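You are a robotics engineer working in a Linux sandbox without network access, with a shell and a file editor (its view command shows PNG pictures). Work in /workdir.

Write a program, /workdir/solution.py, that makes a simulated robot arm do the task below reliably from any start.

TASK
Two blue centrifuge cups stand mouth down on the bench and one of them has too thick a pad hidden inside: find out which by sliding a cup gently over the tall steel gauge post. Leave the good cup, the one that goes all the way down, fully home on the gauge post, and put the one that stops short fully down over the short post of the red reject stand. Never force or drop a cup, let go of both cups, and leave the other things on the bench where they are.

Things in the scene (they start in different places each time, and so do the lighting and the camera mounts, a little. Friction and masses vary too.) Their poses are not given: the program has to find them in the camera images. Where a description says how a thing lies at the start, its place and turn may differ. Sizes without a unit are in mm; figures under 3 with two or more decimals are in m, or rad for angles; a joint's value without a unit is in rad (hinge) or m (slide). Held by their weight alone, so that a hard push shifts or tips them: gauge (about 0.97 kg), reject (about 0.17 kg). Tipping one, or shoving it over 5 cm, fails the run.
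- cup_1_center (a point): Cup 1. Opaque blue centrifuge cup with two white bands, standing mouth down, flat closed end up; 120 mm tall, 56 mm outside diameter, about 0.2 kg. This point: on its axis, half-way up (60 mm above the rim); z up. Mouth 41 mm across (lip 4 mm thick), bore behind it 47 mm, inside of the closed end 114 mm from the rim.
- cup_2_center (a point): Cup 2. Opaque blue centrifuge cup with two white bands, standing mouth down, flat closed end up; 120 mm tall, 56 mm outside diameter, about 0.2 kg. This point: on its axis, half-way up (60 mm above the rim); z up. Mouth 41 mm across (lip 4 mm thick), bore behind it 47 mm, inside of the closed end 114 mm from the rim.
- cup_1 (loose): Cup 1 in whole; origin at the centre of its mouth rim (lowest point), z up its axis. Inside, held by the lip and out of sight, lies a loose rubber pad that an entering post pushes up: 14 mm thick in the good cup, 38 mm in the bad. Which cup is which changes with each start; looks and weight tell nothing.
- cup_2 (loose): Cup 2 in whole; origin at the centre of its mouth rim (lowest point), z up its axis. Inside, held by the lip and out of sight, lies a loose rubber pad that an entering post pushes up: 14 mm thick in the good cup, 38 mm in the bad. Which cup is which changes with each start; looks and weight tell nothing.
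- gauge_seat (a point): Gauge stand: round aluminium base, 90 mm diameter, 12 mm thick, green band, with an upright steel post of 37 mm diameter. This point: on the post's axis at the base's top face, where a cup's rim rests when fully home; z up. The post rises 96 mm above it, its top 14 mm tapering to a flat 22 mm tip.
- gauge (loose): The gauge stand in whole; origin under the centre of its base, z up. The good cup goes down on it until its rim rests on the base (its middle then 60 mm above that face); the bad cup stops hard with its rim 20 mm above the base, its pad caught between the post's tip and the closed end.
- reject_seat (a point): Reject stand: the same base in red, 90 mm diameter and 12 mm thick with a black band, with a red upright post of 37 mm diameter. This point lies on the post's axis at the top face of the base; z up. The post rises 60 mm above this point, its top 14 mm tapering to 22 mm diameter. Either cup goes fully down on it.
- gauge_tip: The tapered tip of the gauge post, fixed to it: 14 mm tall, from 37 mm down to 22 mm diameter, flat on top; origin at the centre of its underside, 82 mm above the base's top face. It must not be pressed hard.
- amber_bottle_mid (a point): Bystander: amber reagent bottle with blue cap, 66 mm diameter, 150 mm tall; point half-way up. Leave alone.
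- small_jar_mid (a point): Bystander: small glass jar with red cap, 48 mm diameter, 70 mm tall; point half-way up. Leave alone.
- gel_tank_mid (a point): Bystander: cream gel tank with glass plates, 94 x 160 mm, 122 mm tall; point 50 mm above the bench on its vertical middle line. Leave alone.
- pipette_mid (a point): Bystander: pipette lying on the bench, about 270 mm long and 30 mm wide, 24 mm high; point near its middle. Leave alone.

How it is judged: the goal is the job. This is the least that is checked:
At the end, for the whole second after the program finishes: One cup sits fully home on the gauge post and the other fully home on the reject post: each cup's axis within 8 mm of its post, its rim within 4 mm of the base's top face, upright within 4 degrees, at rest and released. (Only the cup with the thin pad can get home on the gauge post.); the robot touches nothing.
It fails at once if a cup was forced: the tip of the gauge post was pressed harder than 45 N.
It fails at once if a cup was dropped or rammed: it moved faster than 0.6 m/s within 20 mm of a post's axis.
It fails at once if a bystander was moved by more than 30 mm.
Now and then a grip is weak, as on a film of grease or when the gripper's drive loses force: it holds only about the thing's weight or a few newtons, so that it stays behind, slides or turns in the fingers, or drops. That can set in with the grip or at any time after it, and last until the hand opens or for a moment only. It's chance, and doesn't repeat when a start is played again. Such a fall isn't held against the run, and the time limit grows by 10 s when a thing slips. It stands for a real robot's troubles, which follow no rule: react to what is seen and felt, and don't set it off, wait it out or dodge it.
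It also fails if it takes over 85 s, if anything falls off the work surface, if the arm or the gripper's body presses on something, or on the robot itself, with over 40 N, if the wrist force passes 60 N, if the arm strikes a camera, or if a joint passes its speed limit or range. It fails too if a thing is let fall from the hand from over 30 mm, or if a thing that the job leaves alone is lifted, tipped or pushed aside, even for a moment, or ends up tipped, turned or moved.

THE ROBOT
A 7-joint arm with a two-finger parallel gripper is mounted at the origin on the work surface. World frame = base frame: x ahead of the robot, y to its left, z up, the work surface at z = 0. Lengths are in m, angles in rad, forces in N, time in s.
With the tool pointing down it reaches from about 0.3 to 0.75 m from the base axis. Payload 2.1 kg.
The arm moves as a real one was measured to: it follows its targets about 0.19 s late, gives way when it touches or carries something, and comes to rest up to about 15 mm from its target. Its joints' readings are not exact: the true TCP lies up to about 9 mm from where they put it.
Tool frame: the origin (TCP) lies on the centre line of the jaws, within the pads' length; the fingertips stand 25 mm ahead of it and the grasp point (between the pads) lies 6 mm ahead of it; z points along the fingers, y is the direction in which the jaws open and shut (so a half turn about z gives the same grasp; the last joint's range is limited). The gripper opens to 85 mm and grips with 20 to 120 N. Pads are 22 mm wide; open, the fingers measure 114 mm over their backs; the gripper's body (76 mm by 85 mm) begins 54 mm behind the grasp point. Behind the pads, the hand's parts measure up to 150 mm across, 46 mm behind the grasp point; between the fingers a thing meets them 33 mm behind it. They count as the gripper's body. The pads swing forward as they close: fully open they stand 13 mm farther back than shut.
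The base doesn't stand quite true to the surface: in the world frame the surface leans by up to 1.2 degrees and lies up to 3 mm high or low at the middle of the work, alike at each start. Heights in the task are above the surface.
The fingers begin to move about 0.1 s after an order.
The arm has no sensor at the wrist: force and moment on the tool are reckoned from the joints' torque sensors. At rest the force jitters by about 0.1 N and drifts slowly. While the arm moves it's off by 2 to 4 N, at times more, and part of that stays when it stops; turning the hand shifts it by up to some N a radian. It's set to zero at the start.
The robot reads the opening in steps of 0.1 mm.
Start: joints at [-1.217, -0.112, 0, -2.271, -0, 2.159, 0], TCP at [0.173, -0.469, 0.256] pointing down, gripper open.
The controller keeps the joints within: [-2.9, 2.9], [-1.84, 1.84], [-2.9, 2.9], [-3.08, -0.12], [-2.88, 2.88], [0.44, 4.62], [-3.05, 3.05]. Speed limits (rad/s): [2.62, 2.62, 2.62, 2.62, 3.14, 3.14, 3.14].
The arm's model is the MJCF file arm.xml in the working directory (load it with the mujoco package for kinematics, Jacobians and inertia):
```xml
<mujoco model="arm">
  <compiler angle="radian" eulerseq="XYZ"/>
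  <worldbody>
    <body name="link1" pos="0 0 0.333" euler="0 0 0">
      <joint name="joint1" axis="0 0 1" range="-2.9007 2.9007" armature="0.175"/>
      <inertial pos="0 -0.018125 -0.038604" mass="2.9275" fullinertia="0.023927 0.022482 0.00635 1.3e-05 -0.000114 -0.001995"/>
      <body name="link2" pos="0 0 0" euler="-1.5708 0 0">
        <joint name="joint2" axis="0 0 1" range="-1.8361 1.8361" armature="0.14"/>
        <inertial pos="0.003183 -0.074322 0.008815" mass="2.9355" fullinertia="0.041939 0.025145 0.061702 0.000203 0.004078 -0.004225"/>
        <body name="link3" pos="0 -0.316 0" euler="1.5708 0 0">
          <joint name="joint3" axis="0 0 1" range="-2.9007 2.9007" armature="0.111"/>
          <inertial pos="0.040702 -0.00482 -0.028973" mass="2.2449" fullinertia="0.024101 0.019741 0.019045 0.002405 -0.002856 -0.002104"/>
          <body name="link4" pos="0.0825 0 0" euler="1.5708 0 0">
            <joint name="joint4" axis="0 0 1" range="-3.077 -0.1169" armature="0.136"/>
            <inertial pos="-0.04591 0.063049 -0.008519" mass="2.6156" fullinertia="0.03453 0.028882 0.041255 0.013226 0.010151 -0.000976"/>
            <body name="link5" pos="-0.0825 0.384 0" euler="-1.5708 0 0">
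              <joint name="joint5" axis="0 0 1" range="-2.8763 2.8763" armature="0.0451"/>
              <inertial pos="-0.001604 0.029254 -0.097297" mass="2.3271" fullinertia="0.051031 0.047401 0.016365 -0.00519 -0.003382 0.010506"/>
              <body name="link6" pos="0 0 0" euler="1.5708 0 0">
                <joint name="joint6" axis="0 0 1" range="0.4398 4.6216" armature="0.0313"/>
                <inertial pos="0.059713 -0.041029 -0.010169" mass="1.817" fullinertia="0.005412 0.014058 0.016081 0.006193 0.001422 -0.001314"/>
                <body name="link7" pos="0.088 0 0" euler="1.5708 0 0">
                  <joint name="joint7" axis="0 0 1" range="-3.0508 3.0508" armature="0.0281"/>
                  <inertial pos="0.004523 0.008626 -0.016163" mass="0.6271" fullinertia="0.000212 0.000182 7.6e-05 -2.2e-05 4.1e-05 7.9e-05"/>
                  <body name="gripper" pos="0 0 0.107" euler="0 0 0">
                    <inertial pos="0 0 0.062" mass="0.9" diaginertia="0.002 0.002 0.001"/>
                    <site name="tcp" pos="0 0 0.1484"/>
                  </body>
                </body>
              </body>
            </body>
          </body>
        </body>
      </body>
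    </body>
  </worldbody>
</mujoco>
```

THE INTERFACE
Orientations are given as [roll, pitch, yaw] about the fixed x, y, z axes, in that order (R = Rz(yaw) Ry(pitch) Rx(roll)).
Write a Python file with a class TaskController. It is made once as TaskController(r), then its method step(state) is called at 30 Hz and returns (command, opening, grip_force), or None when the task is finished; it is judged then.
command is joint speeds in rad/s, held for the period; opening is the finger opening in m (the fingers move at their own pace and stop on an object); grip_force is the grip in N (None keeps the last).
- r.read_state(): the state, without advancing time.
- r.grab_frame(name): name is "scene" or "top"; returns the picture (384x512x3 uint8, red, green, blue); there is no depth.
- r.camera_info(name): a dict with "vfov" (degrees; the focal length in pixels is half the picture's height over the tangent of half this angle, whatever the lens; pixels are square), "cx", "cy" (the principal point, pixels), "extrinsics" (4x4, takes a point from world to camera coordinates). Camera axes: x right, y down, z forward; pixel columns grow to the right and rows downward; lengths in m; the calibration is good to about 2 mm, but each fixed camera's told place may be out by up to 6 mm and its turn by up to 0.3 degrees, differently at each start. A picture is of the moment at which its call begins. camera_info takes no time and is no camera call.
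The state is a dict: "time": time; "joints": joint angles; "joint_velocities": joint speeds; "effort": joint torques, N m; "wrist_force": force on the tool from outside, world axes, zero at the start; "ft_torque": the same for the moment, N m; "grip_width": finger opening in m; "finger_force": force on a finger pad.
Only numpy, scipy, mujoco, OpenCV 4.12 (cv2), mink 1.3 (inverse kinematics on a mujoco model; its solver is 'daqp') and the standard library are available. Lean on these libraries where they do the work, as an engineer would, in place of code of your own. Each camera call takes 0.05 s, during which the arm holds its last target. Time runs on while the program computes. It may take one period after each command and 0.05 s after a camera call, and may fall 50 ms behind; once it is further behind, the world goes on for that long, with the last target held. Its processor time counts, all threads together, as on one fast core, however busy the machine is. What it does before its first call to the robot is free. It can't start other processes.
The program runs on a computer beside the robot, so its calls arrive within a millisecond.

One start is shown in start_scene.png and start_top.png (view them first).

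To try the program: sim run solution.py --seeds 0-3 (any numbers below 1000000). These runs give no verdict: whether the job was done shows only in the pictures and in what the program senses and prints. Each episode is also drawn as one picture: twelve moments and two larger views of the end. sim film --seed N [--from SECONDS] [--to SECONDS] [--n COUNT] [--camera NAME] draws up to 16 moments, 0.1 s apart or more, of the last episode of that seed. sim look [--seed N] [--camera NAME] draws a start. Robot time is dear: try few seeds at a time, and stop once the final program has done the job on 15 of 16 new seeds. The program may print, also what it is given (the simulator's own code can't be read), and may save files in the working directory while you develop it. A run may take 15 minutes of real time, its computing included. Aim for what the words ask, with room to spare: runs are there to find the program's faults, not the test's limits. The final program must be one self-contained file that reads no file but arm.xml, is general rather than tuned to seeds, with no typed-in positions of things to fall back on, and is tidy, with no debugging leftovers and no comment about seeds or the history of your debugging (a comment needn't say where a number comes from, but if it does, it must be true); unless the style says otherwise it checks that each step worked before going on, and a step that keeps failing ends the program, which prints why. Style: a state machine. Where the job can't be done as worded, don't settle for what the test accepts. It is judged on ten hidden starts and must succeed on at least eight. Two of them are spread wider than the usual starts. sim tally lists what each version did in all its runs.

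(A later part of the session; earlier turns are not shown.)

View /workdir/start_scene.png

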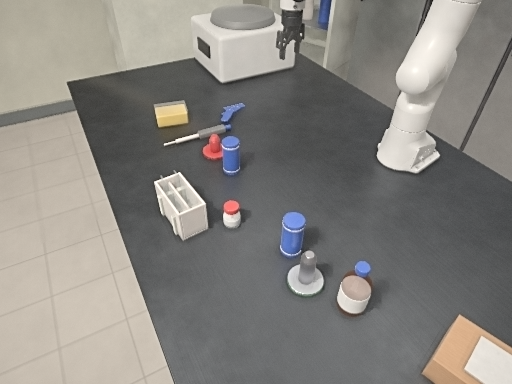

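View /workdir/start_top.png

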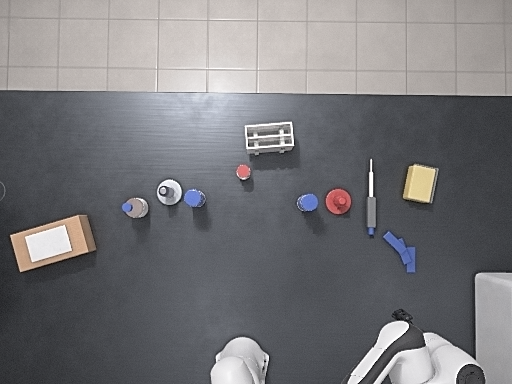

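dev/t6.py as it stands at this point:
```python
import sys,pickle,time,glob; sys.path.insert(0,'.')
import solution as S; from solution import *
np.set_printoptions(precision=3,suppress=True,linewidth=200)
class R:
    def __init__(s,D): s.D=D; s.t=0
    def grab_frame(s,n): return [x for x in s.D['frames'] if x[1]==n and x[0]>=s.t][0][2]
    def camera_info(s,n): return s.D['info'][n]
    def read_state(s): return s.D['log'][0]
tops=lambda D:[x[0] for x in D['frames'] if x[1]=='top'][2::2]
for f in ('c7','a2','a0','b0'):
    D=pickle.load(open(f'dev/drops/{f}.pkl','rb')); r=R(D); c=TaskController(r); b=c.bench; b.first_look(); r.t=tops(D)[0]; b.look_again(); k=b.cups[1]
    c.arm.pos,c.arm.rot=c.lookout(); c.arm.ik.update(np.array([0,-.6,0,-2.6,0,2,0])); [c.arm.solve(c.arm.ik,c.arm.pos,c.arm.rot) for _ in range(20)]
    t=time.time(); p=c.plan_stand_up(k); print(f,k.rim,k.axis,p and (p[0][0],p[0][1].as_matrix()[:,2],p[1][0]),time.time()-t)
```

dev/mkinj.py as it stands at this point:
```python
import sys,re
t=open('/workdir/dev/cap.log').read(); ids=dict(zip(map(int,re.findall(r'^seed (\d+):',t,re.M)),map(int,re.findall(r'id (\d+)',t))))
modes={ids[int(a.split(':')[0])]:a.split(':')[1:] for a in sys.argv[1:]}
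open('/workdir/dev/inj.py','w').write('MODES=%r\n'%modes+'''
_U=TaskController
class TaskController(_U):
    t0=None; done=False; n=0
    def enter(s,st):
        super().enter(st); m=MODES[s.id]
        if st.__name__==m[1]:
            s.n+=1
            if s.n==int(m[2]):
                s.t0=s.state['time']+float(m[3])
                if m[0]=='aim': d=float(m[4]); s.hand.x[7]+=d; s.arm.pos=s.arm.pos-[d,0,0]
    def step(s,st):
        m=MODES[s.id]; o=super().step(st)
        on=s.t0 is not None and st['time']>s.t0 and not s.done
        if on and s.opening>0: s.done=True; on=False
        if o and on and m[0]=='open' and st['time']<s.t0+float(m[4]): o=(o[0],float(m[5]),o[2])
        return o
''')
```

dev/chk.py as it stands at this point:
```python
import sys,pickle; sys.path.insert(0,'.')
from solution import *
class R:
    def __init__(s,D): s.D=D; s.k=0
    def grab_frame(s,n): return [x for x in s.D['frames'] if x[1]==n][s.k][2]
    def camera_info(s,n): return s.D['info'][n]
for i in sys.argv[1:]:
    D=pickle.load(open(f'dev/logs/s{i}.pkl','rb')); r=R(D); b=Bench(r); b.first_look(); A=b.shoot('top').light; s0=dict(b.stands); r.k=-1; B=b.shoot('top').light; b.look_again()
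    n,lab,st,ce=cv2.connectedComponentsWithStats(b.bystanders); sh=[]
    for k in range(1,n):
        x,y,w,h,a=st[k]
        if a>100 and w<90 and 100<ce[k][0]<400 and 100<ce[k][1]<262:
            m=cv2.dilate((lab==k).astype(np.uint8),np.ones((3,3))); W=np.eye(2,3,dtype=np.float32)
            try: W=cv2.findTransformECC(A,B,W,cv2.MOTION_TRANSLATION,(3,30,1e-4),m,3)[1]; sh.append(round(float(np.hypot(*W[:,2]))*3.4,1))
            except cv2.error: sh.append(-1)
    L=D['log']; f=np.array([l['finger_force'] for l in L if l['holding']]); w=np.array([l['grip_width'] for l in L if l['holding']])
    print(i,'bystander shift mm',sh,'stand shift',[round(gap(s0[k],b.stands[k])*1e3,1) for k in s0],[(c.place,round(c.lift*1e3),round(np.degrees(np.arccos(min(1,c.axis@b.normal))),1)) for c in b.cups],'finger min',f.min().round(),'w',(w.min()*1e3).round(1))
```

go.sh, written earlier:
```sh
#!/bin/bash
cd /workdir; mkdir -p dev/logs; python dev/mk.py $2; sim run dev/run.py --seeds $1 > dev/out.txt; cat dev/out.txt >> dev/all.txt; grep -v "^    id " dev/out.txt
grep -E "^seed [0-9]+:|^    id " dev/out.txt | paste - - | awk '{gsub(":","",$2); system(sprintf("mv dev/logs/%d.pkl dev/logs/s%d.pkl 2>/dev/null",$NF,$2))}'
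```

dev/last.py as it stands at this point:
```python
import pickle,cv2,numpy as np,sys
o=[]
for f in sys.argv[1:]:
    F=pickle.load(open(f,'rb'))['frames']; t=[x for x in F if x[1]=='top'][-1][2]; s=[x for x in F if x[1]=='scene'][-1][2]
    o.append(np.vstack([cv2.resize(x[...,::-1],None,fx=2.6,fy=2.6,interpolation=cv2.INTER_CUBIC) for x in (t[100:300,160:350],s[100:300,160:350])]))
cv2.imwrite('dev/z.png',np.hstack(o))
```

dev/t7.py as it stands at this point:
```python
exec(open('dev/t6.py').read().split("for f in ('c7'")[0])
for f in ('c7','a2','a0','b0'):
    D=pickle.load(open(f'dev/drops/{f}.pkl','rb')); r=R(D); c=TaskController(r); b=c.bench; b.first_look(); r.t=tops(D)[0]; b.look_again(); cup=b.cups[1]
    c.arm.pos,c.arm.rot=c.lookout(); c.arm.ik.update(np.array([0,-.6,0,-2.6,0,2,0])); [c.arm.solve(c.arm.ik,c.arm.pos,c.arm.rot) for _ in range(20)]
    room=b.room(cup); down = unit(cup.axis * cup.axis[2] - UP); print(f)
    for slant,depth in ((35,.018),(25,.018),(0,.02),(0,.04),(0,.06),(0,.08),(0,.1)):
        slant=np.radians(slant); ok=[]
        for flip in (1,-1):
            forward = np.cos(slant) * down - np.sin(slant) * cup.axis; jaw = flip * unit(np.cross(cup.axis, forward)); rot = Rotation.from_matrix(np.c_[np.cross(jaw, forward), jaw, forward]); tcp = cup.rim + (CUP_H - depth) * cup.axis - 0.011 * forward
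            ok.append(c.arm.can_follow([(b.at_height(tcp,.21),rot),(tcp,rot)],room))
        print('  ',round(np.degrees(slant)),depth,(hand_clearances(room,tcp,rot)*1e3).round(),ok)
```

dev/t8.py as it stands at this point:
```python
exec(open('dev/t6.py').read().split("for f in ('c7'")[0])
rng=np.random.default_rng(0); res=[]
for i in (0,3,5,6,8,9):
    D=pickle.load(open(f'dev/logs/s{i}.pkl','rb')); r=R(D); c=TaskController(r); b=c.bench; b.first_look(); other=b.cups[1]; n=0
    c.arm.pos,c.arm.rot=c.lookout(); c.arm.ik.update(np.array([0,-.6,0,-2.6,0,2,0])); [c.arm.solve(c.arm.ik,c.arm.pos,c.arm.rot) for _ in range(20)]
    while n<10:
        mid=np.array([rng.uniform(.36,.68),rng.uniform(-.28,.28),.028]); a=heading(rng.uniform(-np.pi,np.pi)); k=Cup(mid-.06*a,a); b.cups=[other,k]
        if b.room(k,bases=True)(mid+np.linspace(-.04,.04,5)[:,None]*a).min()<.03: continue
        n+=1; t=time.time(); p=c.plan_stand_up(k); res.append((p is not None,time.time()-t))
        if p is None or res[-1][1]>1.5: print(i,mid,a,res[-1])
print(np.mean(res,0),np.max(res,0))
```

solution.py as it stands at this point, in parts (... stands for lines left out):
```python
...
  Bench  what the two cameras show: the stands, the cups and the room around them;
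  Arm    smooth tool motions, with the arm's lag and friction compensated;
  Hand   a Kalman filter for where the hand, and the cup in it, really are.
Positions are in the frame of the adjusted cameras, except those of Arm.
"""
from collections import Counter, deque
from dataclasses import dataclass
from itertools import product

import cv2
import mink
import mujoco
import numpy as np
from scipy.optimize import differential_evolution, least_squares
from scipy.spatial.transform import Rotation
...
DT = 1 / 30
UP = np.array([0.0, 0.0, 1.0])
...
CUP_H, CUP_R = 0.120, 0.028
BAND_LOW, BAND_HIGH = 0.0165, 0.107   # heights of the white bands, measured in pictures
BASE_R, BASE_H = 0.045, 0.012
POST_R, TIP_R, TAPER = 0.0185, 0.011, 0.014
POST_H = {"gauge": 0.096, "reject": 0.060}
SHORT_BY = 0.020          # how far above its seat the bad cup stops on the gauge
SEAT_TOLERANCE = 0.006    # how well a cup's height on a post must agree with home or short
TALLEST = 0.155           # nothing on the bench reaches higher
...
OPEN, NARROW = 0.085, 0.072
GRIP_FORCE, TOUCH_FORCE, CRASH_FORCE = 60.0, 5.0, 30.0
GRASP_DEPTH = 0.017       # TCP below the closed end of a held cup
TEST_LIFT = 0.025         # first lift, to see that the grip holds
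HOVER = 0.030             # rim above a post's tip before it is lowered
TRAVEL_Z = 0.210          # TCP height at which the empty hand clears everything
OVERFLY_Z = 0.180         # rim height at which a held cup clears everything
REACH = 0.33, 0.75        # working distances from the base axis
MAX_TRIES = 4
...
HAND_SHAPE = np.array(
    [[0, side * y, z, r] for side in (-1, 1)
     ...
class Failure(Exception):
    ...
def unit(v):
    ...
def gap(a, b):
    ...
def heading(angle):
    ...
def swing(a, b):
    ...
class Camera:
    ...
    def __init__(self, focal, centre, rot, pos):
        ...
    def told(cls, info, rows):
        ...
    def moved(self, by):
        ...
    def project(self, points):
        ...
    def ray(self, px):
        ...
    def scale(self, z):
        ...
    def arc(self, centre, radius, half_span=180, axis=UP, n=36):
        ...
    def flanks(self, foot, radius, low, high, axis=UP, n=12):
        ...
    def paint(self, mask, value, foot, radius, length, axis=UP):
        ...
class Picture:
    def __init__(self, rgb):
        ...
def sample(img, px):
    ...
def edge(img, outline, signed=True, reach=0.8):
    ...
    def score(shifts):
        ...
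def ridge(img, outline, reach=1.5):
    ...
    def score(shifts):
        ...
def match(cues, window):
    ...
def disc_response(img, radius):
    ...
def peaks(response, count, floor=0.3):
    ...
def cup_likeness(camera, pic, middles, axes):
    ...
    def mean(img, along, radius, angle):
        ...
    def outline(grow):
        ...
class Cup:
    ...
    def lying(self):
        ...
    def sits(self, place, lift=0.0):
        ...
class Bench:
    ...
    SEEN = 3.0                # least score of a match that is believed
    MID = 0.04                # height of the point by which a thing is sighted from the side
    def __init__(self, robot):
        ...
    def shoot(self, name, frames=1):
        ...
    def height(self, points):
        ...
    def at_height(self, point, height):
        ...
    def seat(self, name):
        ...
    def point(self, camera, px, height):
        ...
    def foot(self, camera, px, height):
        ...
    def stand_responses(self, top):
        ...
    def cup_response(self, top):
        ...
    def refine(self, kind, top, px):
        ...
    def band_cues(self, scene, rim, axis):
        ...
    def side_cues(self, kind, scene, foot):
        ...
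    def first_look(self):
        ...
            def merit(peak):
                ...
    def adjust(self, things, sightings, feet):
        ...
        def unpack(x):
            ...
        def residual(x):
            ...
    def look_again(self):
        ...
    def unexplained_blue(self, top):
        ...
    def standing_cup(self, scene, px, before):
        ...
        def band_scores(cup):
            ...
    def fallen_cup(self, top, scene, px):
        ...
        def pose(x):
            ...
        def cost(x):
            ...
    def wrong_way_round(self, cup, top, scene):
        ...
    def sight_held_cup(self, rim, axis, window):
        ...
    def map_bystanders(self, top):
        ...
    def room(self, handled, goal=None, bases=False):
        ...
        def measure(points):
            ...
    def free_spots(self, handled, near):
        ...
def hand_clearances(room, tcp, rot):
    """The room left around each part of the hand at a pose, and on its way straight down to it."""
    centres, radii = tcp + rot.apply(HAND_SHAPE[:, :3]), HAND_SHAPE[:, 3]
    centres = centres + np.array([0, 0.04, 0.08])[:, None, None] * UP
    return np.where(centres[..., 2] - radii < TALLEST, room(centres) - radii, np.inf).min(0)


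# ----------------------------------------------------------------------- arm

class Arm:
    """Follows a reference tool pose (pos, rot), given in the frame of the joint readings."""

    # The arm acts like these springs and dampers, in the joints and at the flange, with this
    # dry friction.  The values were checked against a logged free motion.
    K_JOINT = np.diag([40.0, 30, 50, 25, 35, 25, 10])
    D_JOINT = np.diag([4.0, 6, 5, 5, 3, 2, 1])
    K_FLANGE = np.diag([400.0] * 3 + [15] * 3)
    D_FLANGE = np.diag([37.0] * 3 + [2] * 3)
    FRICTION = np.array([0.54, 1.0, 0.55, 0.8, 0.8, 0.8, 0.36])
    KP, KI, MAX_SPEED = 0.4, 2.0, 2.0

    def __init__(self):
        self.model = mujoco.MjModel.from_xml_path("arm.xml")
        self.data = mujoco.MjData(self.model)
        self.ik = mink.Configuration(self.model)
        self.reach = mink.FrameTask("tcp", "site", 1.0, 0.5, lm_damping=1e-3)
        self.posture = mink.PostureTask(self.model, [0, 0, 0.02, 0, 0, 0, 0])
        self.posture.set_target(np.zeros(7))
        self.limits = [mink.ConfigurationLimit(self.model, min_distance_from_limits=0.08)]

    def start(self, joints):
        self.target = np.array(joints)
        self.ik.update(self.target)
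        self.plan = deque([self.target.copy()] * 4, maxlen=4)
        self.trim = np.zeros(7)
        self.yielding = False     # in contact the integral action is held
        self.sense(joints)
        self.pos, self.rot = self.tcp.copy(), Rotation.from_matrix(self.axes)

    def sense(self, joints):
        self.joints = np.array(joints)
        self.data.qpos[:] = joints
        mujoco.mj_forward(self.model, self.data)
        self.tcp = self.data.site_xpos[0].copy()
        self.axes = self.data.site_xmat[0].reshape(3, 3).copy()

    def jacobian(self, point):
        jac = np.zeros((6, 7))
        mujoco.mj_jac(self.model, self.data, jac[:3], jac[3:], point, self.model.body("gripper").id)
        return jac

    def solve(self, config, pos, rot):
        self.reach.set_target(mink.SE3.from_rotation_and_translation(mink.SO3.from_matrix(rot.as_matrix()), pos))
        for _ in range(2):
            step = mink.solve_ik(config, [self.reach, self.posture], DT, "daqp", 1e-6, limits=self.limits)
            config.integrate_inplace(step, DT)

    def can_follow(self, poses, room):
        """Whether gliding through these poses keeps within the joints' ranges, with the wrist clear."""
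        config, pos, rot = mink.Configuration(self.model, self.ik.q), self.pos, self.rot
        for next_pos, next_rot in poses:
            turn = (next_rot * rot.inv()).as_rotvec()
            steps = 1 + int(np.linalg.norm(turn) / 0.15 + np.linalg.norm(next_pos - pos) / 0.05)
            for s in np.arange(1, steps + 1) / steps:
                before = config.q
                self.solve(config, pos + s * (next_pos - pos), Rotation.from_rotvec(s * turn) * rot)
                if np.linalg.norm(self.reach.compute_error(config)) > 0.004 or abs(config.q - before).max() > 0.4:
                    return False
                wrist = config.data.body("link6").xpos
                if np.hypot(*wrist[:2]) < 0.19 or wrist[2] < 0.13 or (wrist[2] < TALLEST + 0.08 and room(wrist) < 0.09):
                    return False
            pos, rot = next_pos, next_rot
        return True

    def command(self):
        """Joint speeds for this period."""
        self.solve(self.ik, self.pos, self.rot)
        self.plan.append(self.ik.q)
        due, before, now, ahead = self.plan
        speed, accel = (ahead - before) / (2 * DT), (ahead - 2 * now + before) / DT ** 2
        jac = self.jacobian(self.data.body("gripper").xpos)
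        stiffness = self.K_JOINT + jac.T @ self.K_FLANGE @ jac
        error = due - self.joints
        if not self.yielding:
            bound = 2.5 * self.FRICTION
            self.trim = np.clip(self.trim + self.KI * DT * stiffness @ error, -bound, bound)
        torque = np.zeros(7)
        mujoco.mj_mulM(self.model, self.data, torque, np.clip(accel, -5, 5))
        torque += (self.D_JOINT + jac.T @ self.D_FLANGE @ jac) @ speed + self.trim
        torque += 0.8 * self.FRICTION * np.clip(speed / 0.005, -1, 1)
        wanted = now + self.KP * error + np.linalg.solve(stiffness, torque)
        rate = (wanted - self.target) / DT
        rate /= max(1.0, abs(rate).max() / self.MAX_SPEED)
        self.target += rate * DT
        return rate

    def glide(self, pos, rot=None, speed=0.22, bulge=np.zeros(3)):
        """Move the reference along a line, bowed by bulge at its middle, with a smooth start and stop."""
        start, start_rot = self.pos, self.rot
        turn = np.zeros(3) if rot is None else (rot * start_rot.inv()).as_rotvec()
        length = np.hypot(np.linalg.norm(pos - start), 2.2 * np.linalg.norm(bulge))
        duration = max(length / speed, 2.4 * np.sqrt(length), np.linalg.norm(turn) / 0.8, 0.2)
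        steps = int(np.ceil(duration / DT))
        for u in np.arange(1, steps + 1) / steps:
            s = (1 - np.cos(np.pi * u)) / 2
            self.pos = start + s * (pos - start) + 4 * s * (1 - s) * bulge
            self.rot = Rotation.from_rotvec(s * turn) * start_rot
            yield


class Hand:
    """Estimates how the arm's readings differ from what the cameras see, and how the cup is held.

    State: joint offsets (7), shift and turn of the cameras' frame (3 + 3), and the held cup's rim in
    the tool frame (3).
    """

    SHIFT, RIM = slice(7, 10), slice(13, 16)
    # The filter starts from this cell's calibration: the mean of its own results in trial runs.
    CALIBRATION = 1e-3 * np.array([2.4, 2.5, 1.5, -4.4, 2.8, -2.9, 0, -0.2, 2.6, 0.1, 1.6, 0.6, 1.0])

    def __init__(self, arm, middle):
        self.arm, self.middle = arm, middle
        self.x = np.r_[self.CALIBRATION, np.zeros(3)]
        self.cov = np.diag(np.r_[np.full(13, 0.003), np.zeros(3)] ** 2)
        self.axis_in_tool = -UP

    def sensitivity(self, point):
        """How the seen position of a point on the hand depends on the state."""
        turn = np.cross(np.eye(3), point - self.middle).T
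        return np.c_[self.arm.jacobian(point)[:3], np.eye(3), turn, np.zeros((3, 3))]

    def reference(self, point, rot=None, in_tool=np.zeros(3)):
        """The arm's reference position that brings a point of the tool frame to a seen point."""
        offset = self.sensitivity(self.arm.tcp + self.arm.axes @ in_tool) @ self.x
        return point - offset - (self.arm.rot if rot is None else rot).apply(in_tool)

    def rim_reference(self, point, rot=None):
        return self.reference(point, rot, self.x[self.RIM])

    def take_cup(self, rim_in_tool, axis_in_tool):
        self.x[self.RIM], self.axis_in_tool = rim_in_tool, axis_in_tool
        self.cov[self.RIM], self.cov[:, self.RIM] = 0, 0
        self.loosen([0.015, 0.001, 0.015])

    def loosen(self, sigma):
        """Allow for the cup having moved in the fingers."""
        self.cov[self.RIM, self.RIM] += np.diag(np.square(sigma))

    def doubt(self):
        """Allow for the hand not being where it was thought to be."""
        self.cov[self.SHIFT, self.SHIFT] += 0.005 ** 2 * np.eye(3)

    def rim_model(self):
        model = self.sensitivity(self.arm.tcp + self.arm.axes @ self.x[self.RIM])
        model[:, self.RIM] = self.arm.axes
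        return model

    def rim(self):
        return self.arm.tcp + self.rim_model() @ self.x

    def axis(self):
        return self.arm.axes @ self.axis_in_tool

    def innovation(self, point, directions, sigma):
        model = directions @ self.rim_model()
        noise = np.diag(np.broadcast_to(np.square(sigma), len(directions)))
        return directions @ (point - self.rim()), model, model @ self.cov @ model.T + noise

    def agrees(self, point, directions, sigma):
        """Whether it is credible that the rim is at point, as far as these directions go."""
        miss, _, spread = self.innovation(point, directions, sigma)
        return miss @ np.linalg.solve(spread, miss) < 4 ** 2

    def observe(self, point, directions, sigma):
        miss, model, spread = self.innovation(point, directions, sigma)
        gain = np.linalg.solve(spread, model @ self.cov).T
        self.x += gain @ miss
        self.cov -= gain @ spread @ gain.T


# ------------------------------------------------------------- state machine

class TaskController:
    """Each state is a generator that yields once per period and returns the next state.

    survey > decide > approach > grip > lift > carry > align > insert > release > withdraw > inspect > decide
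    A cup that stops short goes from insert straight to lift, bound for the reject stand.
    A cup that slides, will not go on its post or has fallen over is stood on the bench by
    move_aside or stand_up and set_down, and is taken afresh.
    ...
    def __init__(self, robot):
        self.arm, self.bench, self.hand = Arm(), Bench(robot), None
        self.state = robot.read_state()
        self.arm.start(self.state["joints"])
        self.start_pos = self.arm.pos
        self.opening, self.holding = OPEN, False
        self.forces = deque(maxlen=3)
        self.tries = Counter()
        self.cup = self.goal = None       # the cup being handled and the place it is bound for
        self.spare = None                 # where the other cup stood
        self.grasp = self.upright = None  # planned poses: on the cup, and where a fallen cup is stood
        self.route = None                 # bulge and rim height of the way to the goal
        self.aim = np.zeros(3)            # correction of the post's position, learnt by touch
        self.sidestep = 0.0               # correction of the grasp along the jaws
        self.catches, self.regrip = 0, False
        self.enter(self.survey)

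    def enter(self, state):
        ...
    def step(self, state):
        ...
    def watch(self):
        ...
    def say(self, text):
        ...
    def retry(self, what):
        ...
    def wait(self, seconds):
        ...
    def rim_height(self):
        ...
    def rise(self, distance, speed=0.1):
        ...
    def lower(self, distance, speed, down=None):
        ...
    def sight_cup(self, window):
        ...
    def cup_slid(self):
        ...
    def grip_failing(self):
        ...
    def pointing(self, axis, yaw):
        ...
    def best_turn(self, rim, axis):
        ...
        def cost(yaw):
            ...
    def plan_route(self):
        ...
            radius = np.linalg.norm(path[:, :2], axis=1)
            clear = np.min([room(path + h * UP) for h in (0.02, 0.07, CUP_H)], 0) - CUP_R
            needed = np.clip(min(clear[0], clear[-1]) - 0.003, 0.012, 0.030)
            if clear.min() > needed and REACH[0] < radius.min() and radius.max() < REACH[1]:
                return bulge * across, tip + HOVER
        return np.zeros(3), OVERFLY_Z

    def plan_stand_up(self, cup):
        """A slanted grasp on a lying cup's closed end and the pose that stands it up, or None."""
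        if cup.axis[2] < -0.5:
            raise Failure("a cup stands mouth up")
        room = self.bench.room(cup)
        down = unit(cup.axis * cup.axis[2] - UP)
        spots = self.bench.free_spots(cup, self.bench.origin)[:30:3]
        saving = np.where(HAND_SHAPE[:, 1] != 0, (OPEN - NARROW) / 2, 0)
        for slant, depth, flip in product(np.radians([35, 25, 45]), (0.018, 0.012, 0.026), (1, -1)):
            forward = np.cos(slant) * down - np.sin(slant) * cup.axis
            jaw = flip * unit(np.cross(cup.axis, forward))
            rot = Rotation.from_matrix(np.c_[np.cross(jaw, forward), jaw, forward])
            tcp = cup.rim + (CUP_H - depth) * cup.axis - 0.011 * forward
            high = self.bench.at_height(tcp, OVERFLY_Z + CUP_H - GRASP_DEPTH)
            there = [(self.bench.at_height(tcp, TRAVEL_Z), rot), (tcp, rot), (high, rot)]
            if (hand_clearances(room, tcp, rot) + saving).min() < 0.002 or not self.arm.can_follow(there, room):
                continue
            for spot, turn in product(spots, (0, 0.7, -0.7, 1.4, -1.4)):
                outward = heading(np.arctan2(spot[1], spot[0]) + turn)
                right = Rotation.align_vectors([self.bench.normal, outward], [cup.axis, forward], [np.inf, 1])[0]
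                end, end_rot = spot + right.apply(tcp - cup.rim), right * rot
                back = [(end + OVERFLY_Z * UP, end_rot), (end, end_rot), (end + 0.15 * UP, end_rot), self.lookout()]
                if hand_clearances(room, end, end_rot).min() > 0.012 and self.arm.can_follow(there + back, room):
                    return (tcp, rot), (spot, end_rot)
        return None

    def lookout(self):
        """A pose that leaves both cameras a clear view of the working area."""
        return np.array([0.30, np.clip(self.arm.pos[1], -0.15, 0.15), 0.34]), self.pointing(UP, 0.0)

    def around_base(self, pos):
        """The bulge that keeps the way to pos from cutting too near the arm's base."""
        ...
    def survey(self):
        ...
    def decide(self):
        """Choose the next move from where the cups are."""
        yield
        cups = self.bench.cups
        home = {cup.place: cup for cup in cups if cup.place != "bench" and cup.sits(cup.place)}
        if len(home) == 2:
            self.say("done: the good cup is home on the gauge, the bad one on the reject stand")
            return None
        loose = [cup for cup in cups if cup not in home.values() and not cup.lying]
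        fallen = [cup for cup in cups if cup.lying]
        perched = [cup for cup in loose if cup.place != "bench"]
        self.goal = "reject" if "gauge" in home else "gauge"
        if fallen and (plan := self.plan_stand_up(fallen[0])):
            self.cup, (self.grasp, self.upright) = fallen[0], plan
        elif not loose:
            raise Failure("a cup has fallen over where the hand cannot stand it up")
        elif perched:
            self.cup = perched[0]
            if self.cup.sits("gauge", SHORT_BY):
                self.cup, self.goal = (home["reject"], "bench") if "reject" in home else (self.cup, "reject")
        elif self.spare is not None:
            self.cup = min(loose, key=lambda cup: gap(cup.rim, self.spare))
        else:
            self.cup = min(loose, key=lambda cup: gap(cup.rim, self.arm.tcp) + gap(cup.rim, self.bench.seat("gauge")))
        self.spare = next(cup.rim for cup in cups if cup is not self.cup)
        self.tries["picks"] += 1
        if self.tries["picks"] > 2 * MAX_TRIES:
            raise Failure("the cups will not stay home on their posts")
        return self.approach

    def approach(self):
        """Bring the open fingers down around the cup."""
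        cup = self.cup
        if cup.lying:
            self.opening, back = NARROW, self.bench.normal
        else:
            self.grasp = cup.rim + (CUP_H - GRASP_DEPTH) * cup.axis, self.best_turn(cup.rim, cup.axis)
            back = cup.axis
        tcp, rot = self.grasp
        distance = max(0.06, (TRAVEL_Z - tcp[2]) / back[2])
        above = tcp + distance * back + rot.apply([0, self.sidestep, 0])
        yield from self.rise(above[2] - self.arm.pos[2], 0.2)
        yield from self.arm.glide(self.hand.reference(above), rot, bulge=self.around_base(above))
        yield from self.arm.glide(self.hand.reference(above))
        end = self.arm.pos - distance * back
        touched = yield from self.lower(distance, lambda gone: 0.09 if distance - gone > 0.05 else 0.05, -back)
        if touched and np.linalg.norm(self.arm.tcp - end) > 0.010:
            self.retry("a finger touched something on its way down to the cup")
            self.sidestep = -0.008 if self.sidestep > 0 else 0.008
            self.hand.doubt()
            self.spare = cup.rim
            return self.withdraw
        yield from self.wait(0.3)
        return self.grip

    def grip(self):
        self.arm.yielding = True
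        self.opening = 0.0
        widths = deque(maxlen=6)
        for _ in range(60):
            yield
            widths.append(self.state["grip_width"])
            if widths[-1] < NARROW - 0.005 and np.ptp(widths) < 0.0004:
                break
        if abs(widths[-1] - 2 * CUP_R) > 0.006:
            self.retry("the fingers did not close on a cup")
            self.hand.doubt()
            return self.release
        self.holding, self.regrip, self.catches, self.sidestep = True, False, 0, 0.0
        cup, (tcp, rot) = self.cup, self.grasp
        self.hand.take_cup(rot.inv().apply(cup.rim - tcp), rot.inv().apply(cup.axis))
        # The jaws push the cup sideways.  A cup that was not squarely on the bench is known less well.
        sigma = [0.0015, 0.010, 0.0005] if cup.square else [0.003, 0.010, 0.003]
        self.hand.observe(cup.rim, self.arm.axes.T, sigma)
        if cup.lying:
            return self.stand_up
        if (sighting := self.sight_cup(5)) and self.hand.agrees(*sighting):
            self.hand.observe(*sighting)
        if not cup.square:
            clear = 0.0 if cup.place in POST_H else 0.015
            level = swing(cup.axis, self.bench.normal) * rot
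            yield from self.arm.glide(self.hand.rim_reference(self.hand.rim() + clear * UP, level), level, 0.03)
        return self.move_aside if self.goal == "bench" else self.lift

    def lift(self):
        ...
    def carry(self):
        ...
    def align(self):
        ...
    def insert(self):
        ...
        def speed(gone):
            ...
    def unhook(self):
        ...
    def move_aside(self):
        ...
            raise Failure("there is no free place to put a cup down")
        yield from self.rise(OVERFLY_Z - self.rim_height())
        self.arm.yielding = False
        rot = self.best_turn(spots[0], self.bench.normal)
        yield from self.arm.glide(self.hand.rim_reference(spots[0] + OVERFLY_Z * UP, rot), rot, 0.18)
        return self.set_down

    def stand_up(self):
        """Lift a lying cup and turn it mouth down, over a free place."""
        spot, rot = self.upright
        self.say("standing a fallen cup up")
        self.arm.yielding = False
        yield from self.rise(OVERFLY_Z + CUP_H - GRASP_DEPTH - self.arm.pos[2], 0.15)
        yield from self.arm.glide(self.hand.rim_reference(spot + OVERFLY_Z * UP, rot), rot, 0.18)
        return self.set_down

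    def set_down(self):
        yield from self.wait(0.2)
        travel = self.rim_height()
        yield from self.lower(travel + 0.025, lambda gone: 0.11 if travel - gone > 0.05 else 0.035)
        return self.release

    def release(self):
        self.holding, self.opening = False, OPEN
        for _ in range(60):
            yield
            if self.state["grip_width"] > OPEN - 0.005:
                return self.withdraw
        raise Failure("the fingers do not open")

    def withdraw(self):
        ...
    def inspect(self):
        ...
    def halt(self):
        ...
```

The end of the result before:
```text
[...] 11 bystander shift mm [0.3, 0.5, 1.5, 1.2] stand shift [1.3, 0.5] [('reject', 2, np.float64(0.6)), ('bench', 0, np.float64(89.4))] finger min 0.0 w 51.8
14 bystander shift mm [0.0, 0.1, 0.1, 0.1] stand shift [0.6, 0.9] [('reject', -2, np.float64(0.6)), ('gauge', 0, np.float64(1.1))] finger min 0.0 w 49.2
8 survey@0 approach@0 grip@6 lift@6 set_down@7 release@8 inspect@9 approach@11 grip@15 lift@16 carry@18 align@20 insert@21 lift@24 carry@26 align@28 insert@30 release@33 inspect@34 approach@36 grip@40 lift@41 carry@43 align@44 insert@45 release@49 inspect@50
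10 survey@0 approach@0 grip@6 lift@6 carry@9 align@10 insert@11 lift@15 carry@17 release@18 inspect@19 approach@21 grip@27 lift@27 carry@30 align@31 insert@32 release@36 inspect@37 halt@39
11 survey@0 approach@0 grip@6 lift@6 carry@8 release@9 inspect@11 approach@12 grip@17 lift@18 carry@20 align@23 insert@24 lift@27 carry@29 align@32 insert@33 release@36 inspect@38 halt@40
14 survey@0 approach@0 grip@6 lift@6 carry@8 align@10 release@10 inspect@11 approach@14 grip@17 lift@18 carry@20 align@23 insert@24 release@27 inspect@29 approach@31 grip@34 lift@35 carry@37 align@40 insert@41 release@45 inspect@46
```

```bash
cd /workdir; cp dev/logs/s10.pkl dev/drops/d10.pkl; cp dev/logs/s11.pkl dev/drops/d11.pkl; sed -i 's/\[100:300,160:350\]/[90:310,130:400]/g' dev/last.py; python dev/last.py dev/drops/d1*.pkl; sed -i "s/for f in ('c7','a2','a0','b0'):/for f in ('d10','d11'):/" dev/t7.py; python dev/t7.py
```

View /workdir/dev/z.png

```text
d10
   35 0.018 [-13. -15. -19. -12. -15. -19. -43. -43. -38.  inf] [True, True]
   25 0.018 [-12. -15. -19. -12. -15. -19. -43. -43.  inf  inf] [True, True]
   0 0.02 [-11. -14. -18. -12. -15. -19. -43. -43.  inf  inf] [True, True]
   0 0.04 [  8.   5.   1. -12. -15. -19. -43. -43.  inf  inf] [True, True]
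   0 0.06 [  1.  -4. -10. -12. -15. -19. -40. -39.  inf  inf] [True, True]
   0 0.08 [-12. -15. -19. -11. -14. -15. -31. -29.  inf  inf] [True, True]
   0 0.1 [-12. -15. -19.   9.   6.   4. -14. -12.  inf  inf] [True, True]
d11
   35 0.018 [ 89.  80.  69.  56.  40.  22. -17. -31. -34.  inf] [True, True]
   25 0.018 [ 90.  81.  73.  56.  44.  30.  -6. -22. -42.  inf] [True, True]
   0 0.02 [93. 89. 84. 60. 57. 54. 28. 33. inf inf] [True, True]
   0 0.04 [109. 105. 101.  80.  77.  74.  47.  52.  inf  inf] [True, True]
   0 0.06 [102.  95.  86. 100.  97.  94.  66.  66.  inf  inf] [True, True]
   0 0.08 [ 88.  81.  72. 120. 117. 114.  85.  85.  inf  inf] [True, True]
   0 0.1 [ 77.  71.  62. 140. 137. 134.  87.  87.  inf  inf] [True, True]
```

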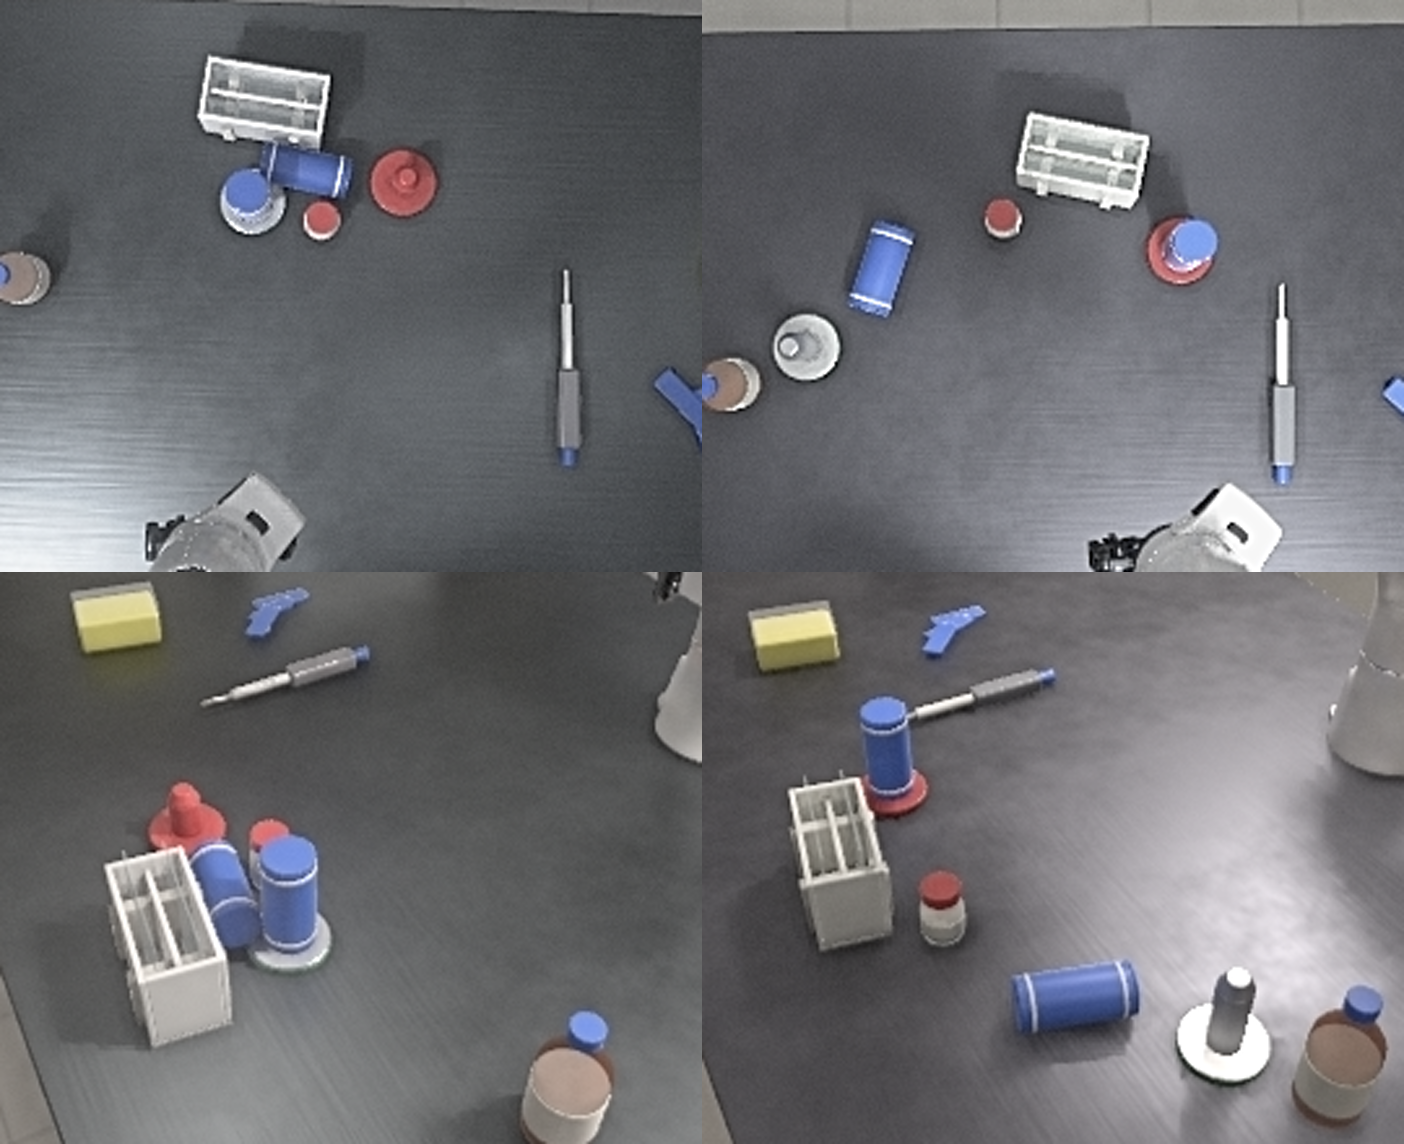

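```bash
cd /workdir; python - <<'E'
s=open('solution.py').read()
def rep(a,b):
    global s
    assert s.count(a)==1,(s.count(a),a); s=s.replace(a,b)
a=s.index("    def plan_stand_up"); b=s.index("    def lookout")
s=s[:a]+'''    def plan_rescue(self, cup):
        """A grasp on a lying cup and the pose (rim, tool orientation) to put it down in, or None."""
        if cup.axis[2] < -0.5:
            raise Failure("a cup stands mouth up")
        room = self.bench.room(cup)
        spots = self.bench.free_spots(cup, self.bench.origin)
        plans = [self.plan_stand_up, self.plan_lay_clear]
        if abs(cup.axis @ unit(self.bench.scene.pos - cup.rim)) < 0.3:
            plans.reverse()       # seen side on, its two ends look alike
        return plans[0](cup, room, spots) or plans[1](cup, room, spots)

    def lying_grasps(self, cup, room, slants, depths):
        """Feasible grasps across a lying cup, at depths from its closed end, with the poses that lead through them."""
        down = unit(cup.axis * cup.axis[2] - UP)
        narrower = np.where(HAND_SHAPE[:, 1] != 0, (OPEN - NARROW) / 2, 0)
        for slant, depth, flip in product(np.radians(slants), depths, (1, -1)):
            forward = np.cos(slant) * down - np.sin(slant) * cup.axis
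            jaw = flip * unit(np.cross(cup.axis, forward))
            rot = Rotation.from_matrix(np.c_[np.cross(jaw, forward), jaw, forward])
            tcp = cup.rim + (CUP_H - depth) * cup.axis - 0.011 * forward
            poses = [(self.bench.at_height(tcp, TRAVEL_Z), rot), (tcp, rot), (tcp + OVERFLY_Z * UP, rot)]
            if (hand_clearances(room, tcp, rot) + narrower).min() > 0.002 and self.arm.can_follow(poses, room):
                yield tcp, rot, poses

    def can_put_down(self, room, poses, tcp, rot):
        rest = [(tcp + OVERFLY_Z * UP, rot), (tcp, rot), (self.bench.at_height(tcp, TRAVEL_Z), rot), self.lookout()]
        return hand_clearances(room, tcp, rot).min() > 0.012 and self.arm.can_follow(poses + rest, room)

    def plan_stand_up(self, cup, room, spots):
        """Take the closed end at a slant, and stand the cup with the hand slanted the other way."""
        for tcp, rot, poses in islice(self.lying_grasps(cup, room, (35, 25, 45), (0.018, 0.026)), 4):
            for spot, turn in product(spots[:24:4], (0, 0.7, -0.7, 1.4, -1.4)):
                outward = heading(np.arctan2(spot[1], spot[0]) + turn)
                move = Rotation.align_vectors([self.bench.normal, outward], [cup.axis, rot.apply(UP)], [np.inf, 1])[0]
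                if self.can_put_down(room, poses, spot + move.apply(tcp - cup.rim), move * rot):
                    return (tcp, rot), (spot, move * rot)
        return None

    def plan_lay_clear(self, cup, room, spots):
        """Take the cup from straight above, and lay it across the arm's reach with room at both ends."""
        def across(spot):
            return unit(np.cross(UP, spot))

        def clear(spot):
            along = np.linspace(-0.15, 0.15, 9)[:, None]
            return room(spot + along * across(spot) + np.maximum(abs(along), CUP_R) * UP).min()

        spots = sorted(spots, key=lambda spot: 0.2 * gap(spot, self.bench.origin) - min(clear(spot), 0.09))[:4]
        for tcp, rot, poses in islice(self.lying_grasps(cup, room, [0], (0.060, 0.045, 0.075, 0.030, 0.090)), 4):
            for spot, sense in product(spots, (1, -1)):
                axis = sense * across(spot)
                move = Rotation.align_vectors([axis, -UP], [cup.axis, rot.apply(UP)])[0]
                rim = spot + CUP_R * UP - CUP_H / 2 * axis
                if self.can_put_down(room, poses, rim + move.apply(tcp - cup.rim), move * rot):
                    return (tcp, rot), (rim, move * rot)
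        return None

'''+s[b:]
rep("from itertools import product","from itertools import islice, product")
rep("(plan := self.plan_stand_up(fallen[0]))","(plan := self.plan_rescue(fallen[0]))")
s=s.replace("self.upright","self.landing")
rep("# planned poses: on the cup, and where a fallen cup is stood","# planned poses: on the cup, and where a fallen cup is put down")
rep("            return self.stand_up\n","            return self.rescue\n")
a=s.index("    def stand_up"); b=s.index("    def release")
s=s[:a]+'''    def rescue(self):
        """Lift a lying cup and turn it, over the place where it is to be put down."""
        rim, rot = self.landing
        self.say("picking up a fallen cup")
        self.arm.yielding = False
        yield from self.rise(OVERFLY_Z, 0.15)
        yield from self.arm.glide(self.hand.rim_reference(rim + OVERFLY_Z * UP, rot), rot, 0.18)
        return self.set_down

    def set_down(self):
        """Lower the cup until it touches the bench."""
        yield from self.wait(0.2)
        travel = self.rim_height() - CUP_R * np.hypot(*self.hand.axis()[:2])
        yield from self.lower(travel + 0.025, lambda gone: 0.12 if travel - gone > 0.04 else 0.035)
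        return self.release

'''+s[b:]
rep('''    A cup that slides, will not go on its post or has fallen over is stood on the bench by
    move_aside or stand_up and set_down, and is taken afresh.''','''    One that catches on a post goes through unhook back to align.
    One that slides, will not go on, or has fallen over is put on the bench (move_aside or rescue,
    then set_down) and taken afresh.  A step that keeps failing leads to halt.''')
rep('''        self.holding, self.opening = False, OPEN
        for _ in range(60):
            yield
            if self.state["grip_width"] > OPEN - 0.005:''','''        self.holding, self.opening = False, NARROW if self.cup.lying else OPEN
        for _ in range(60):
            yield
            if self.state["grip_width"] > self.opening - 0.005:''')
rep('''            self.opening, back = NARROW, self.bench.normal
''','''            self.opening, back = NARROW, self.bench.normal
''')
rep('''        yield from self.rise(above[2] - self.arm.pos[2], 0.2)
''','''        if above[2] > self.arm.pos[2]:
            yield from self.rise(above[2] - self.arm.pos[2], 0.2)
''')
open('solution.py','w').write(s)
E
sed -i "s/('c7','a2','a0','b0')/('c7','a2','a0','b0','d10','d11')/; s/plan_stand_up/plan_rescue/" dev/t6.py; python dev/t6.py; sed -i 's/plan_stand_up/plan_rescue/; s/if p is None or res\[-1\]\[1\]>1.5/if res[-1][1]>1.5/' dev/t8.py; python dev/t8.py
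```

```text
c7 [ 0.715 -0.135  0.03 ] [-0.995 -0.1    0.017] None 0.04446148872375488
a2 [0.679 0.019 0.032] [ 0.438  0.898 -0.037] None 0.03211784362792969
a0 [0.391 0.053 0.027] [-0.999 -0.012  0.034] (array([0.332, 0.053, 0.04 ]), array([-0.034, -0.   , -0.999]), array([ 0.408, -0.148,  0.028])) 0.1326005458831787
b0 [ 0.387 -0.083  0.028] [ 0.16  -0.986  0.049] (array([ 0.404, -0.188,  0.043]), array([-0.06 ,  0.373, -0.926]), array([0.46, 0.  , 0.  ])) 0.1977393627166748
d10 [ 0.701 -0.059  0.032] [0.138 0.988 0.07 ] None 0.04121851921081543
d11 [0.66  0.165 0.026] [-0.947  0.32   0.013] (array([0.604, 0.184, 0.038]), array([-0.012,  0.004, -1.   ]), array([ 0.388, -0.115,  0.028])) 0.08582544326782227
[0.933 0.15 ] [1.    0.721]
```

```bash
cd /workdir; python dev/mkinj.py 11:open:carry:1:0.55:0.25:0.06 0:open:carry:1:1.1:0.25:0.06 12:open:carry:1:0.4:0.25:0.06 13:open:carry:2:0.7:0.25:0.06; dev/go.sh 0,11,12,13 dev/inj.py; python dev/chk.py 0 11 12 13; cat > dev/marks.py <<'E'
import pickle,sys
for i in sys.argv[1:]: print(i,' '.join('%s@%.0f'%(n,t) for t,n in pickle.load(open(f'/workdir/dev/logs/s{i}.pkl','rb'))['marks'] if n not in('decide','withdraw')))
E
python dev/marks.py 0 11 12 13
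```

```text
seed 0: ran (79.96 s, 0.76 s of it while the program computed)
  peaks (forces smoothed over 0.04 s; joint_speed as a share of its limit): {'wrist_N': 13.85, 'joint_speed': 0.63}
  printed:
      8.4 s  the cup slipped out of the fingers
     11.4 s  a cup is not to be seen
     20.5 s  picking up a fallen cup
     37.0 s  picking up a fallen cup
     61.3 s  the cup stopped 1 mm above the gauge seat
     75.7 s  the cup stopped 1 mm above the reject seat
     78.5 s  done: the good cup is home on the gauge, the bad one on the reject stand
seed 11: stopped at 85.00 s: out of time (85.0 s, 0.54 s of it while the program computed)
  peaks (forces smoothed over 0.04 s; joint_speed as a share of its limit): {'wrist_N': 10.11, 'joint_speed': 0.6}
  printed:
      9.3 s  the cup slipped out of the fingers
     17.4 s  picking up a fallen cup
     32.9 s  picking up a fallen cup
     57.6 s  the cup stopped 20 mm above the gauge seat
     67.5 s  the cup stopped 1 mm above the reject seat
     84.3 s  the cup stopped -0 mm above the gauge seat
seed 12: ran (77.14 s, 0.57 s of it while the program computed)
  peaks (forces smoothed over 0.04 s; joint_speed as a share of its limit): {'wrist_N': 8.32, 'joint_speed': 0.62}
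  printed:
      8.6 s  the cup slipped out of the fingers
     18.5 s  picking up a fallen cup
     33.1 s  picking up a fallen cup
     57.4 s  the cup stopped 1 mm above the gauge seat
     72.8 s  the cup stopped -1 mm above the reject seat
     75.8 s  done: the good cup is home on the gauge, the bad one on the reject stand
seed 13: ran (85.32 s, 0.68 s of it while the program computed)
  peaks (forces smoothed over 0.04 s; joint_speed as a share of its limit): {'wrist_N': 10.64, 'joint_speed': 0.62}
  printed:
     13.2 s  the cup stopped 22 mm above the gauge seat
     16.4 s  the cup slipped out of the fingers
     25.2 s  picking up a fallen cup
     39.9 s  picking up a fallen cup
     64.7 s  the cup stopped 1 mm above the gauge seat
     80.5 s  the cup stopped -0 mm above the reject seat
     84.0 s  done: the good cup is home on the gauge, the bad one on the reject stand
seed 0 drawn, picture: /workdir/pics/film_57_0.png
seed 11 drawn, picture: /workdir/pics/film_57_11.png
seed 12 drawn, picture: /workdir/pics/film_57_12.png
seed 13 drawn, picture: /workdir/pics/film_57_13.png
4 run
0 bystander shift mm [0.3, 0.1, 0.0, 0.4] stand shift [1.0, 0.3] [('reject', 0, np.float64(0.6)), ('gauge', 2, np.float64(0.4))] finger min 0.0 w 51.8
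11 bystander shift mm [0.2, 0.5, 2.1, 1.2] stand shift [0.9, 1.0] [('reject', 2, np.float64(0.9))] finger min 0.0 w 51.8
12 bystander shift mm [0.2, 0.0, 0.1, 0.1, 0.3] stand shift [0.4, 0.5] [('gauge', 2, np.float64(1.8)), ('reject', 0, np.float64(0.6))] finger min 0.0 w 51.8
13 bystander shift mm [0.0, 2.1, 0.1, 0.2, 1.0] stand shift [0.6, 1.1] [('reject', 0, np.float64(1.1)), ('gauge', 0, np.float64(0.5))] finger min 0.0 w 51.8
0 survey@0 approach@0 grip@4 lift@5 carry@7 release@8 inspect@9 approach@15 grip@20 rescue@21 set_down@24 release@27 inspect@28 approach@31 grip@37 rescue@37 set_down@40 release@43 inspect@44 approach@48 grip@52 lift@52 carry@54 align@56 insert@57 release@61 inspect@62 approach@65 grip@69 lift@69 carry@71 align@72 insert@72 release@76 inspect@77
11 survey@0 approach@0 grip@6 lift@6 carry@8 release@9 inspect@10 approach@12 grip@17 rescue@17 set_down@20 release@23 inspect@25 approach@27 grip@33 rescue@33 set_down@36 release@39 inspect@40 approach@44 grip@48 lift@48 carry@50 align@53 insert@54 lift@58 carry@59 align@63 insert@64 release@68 inspect@69 approach@71 grip@74 lift@75 carry@77 align@79 insert@80
12 survey@0 approach@0 grip@5 lift@6 carry@8 release@9 inspect@10 approach@12 grip@18 rescue@18 set_down@21 release@23 inspect@25 approach@28 grip@33 rescue@33 set_down@37 release@40 inspect@41 approach@44 grip@48 lift@48 carry@51 align@53 insert@53 release@57 inspect@59 approach@60 grip@64 lift@65 carry@66 align@68 insert@69 release@73 inspect@74
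13 survey@0 approach@0 grip@6 lift@6 carry@8 align@9 insert@10 lift@13 carry@15 release@16 inspect@17 approach@20 grip@25 rescue@25 set_down@27 release@30 inspect@32 approach@34 grip@39 rescue@40 set_down@43 release@46 inspect@47 approach@51 grip@55 lift@55 carry@57 align@60 insert@61 release@65 inspect@66 approach@67 grip@72 lift@72 carry@74 align@76 insert@77 release@81 inspect@82
```

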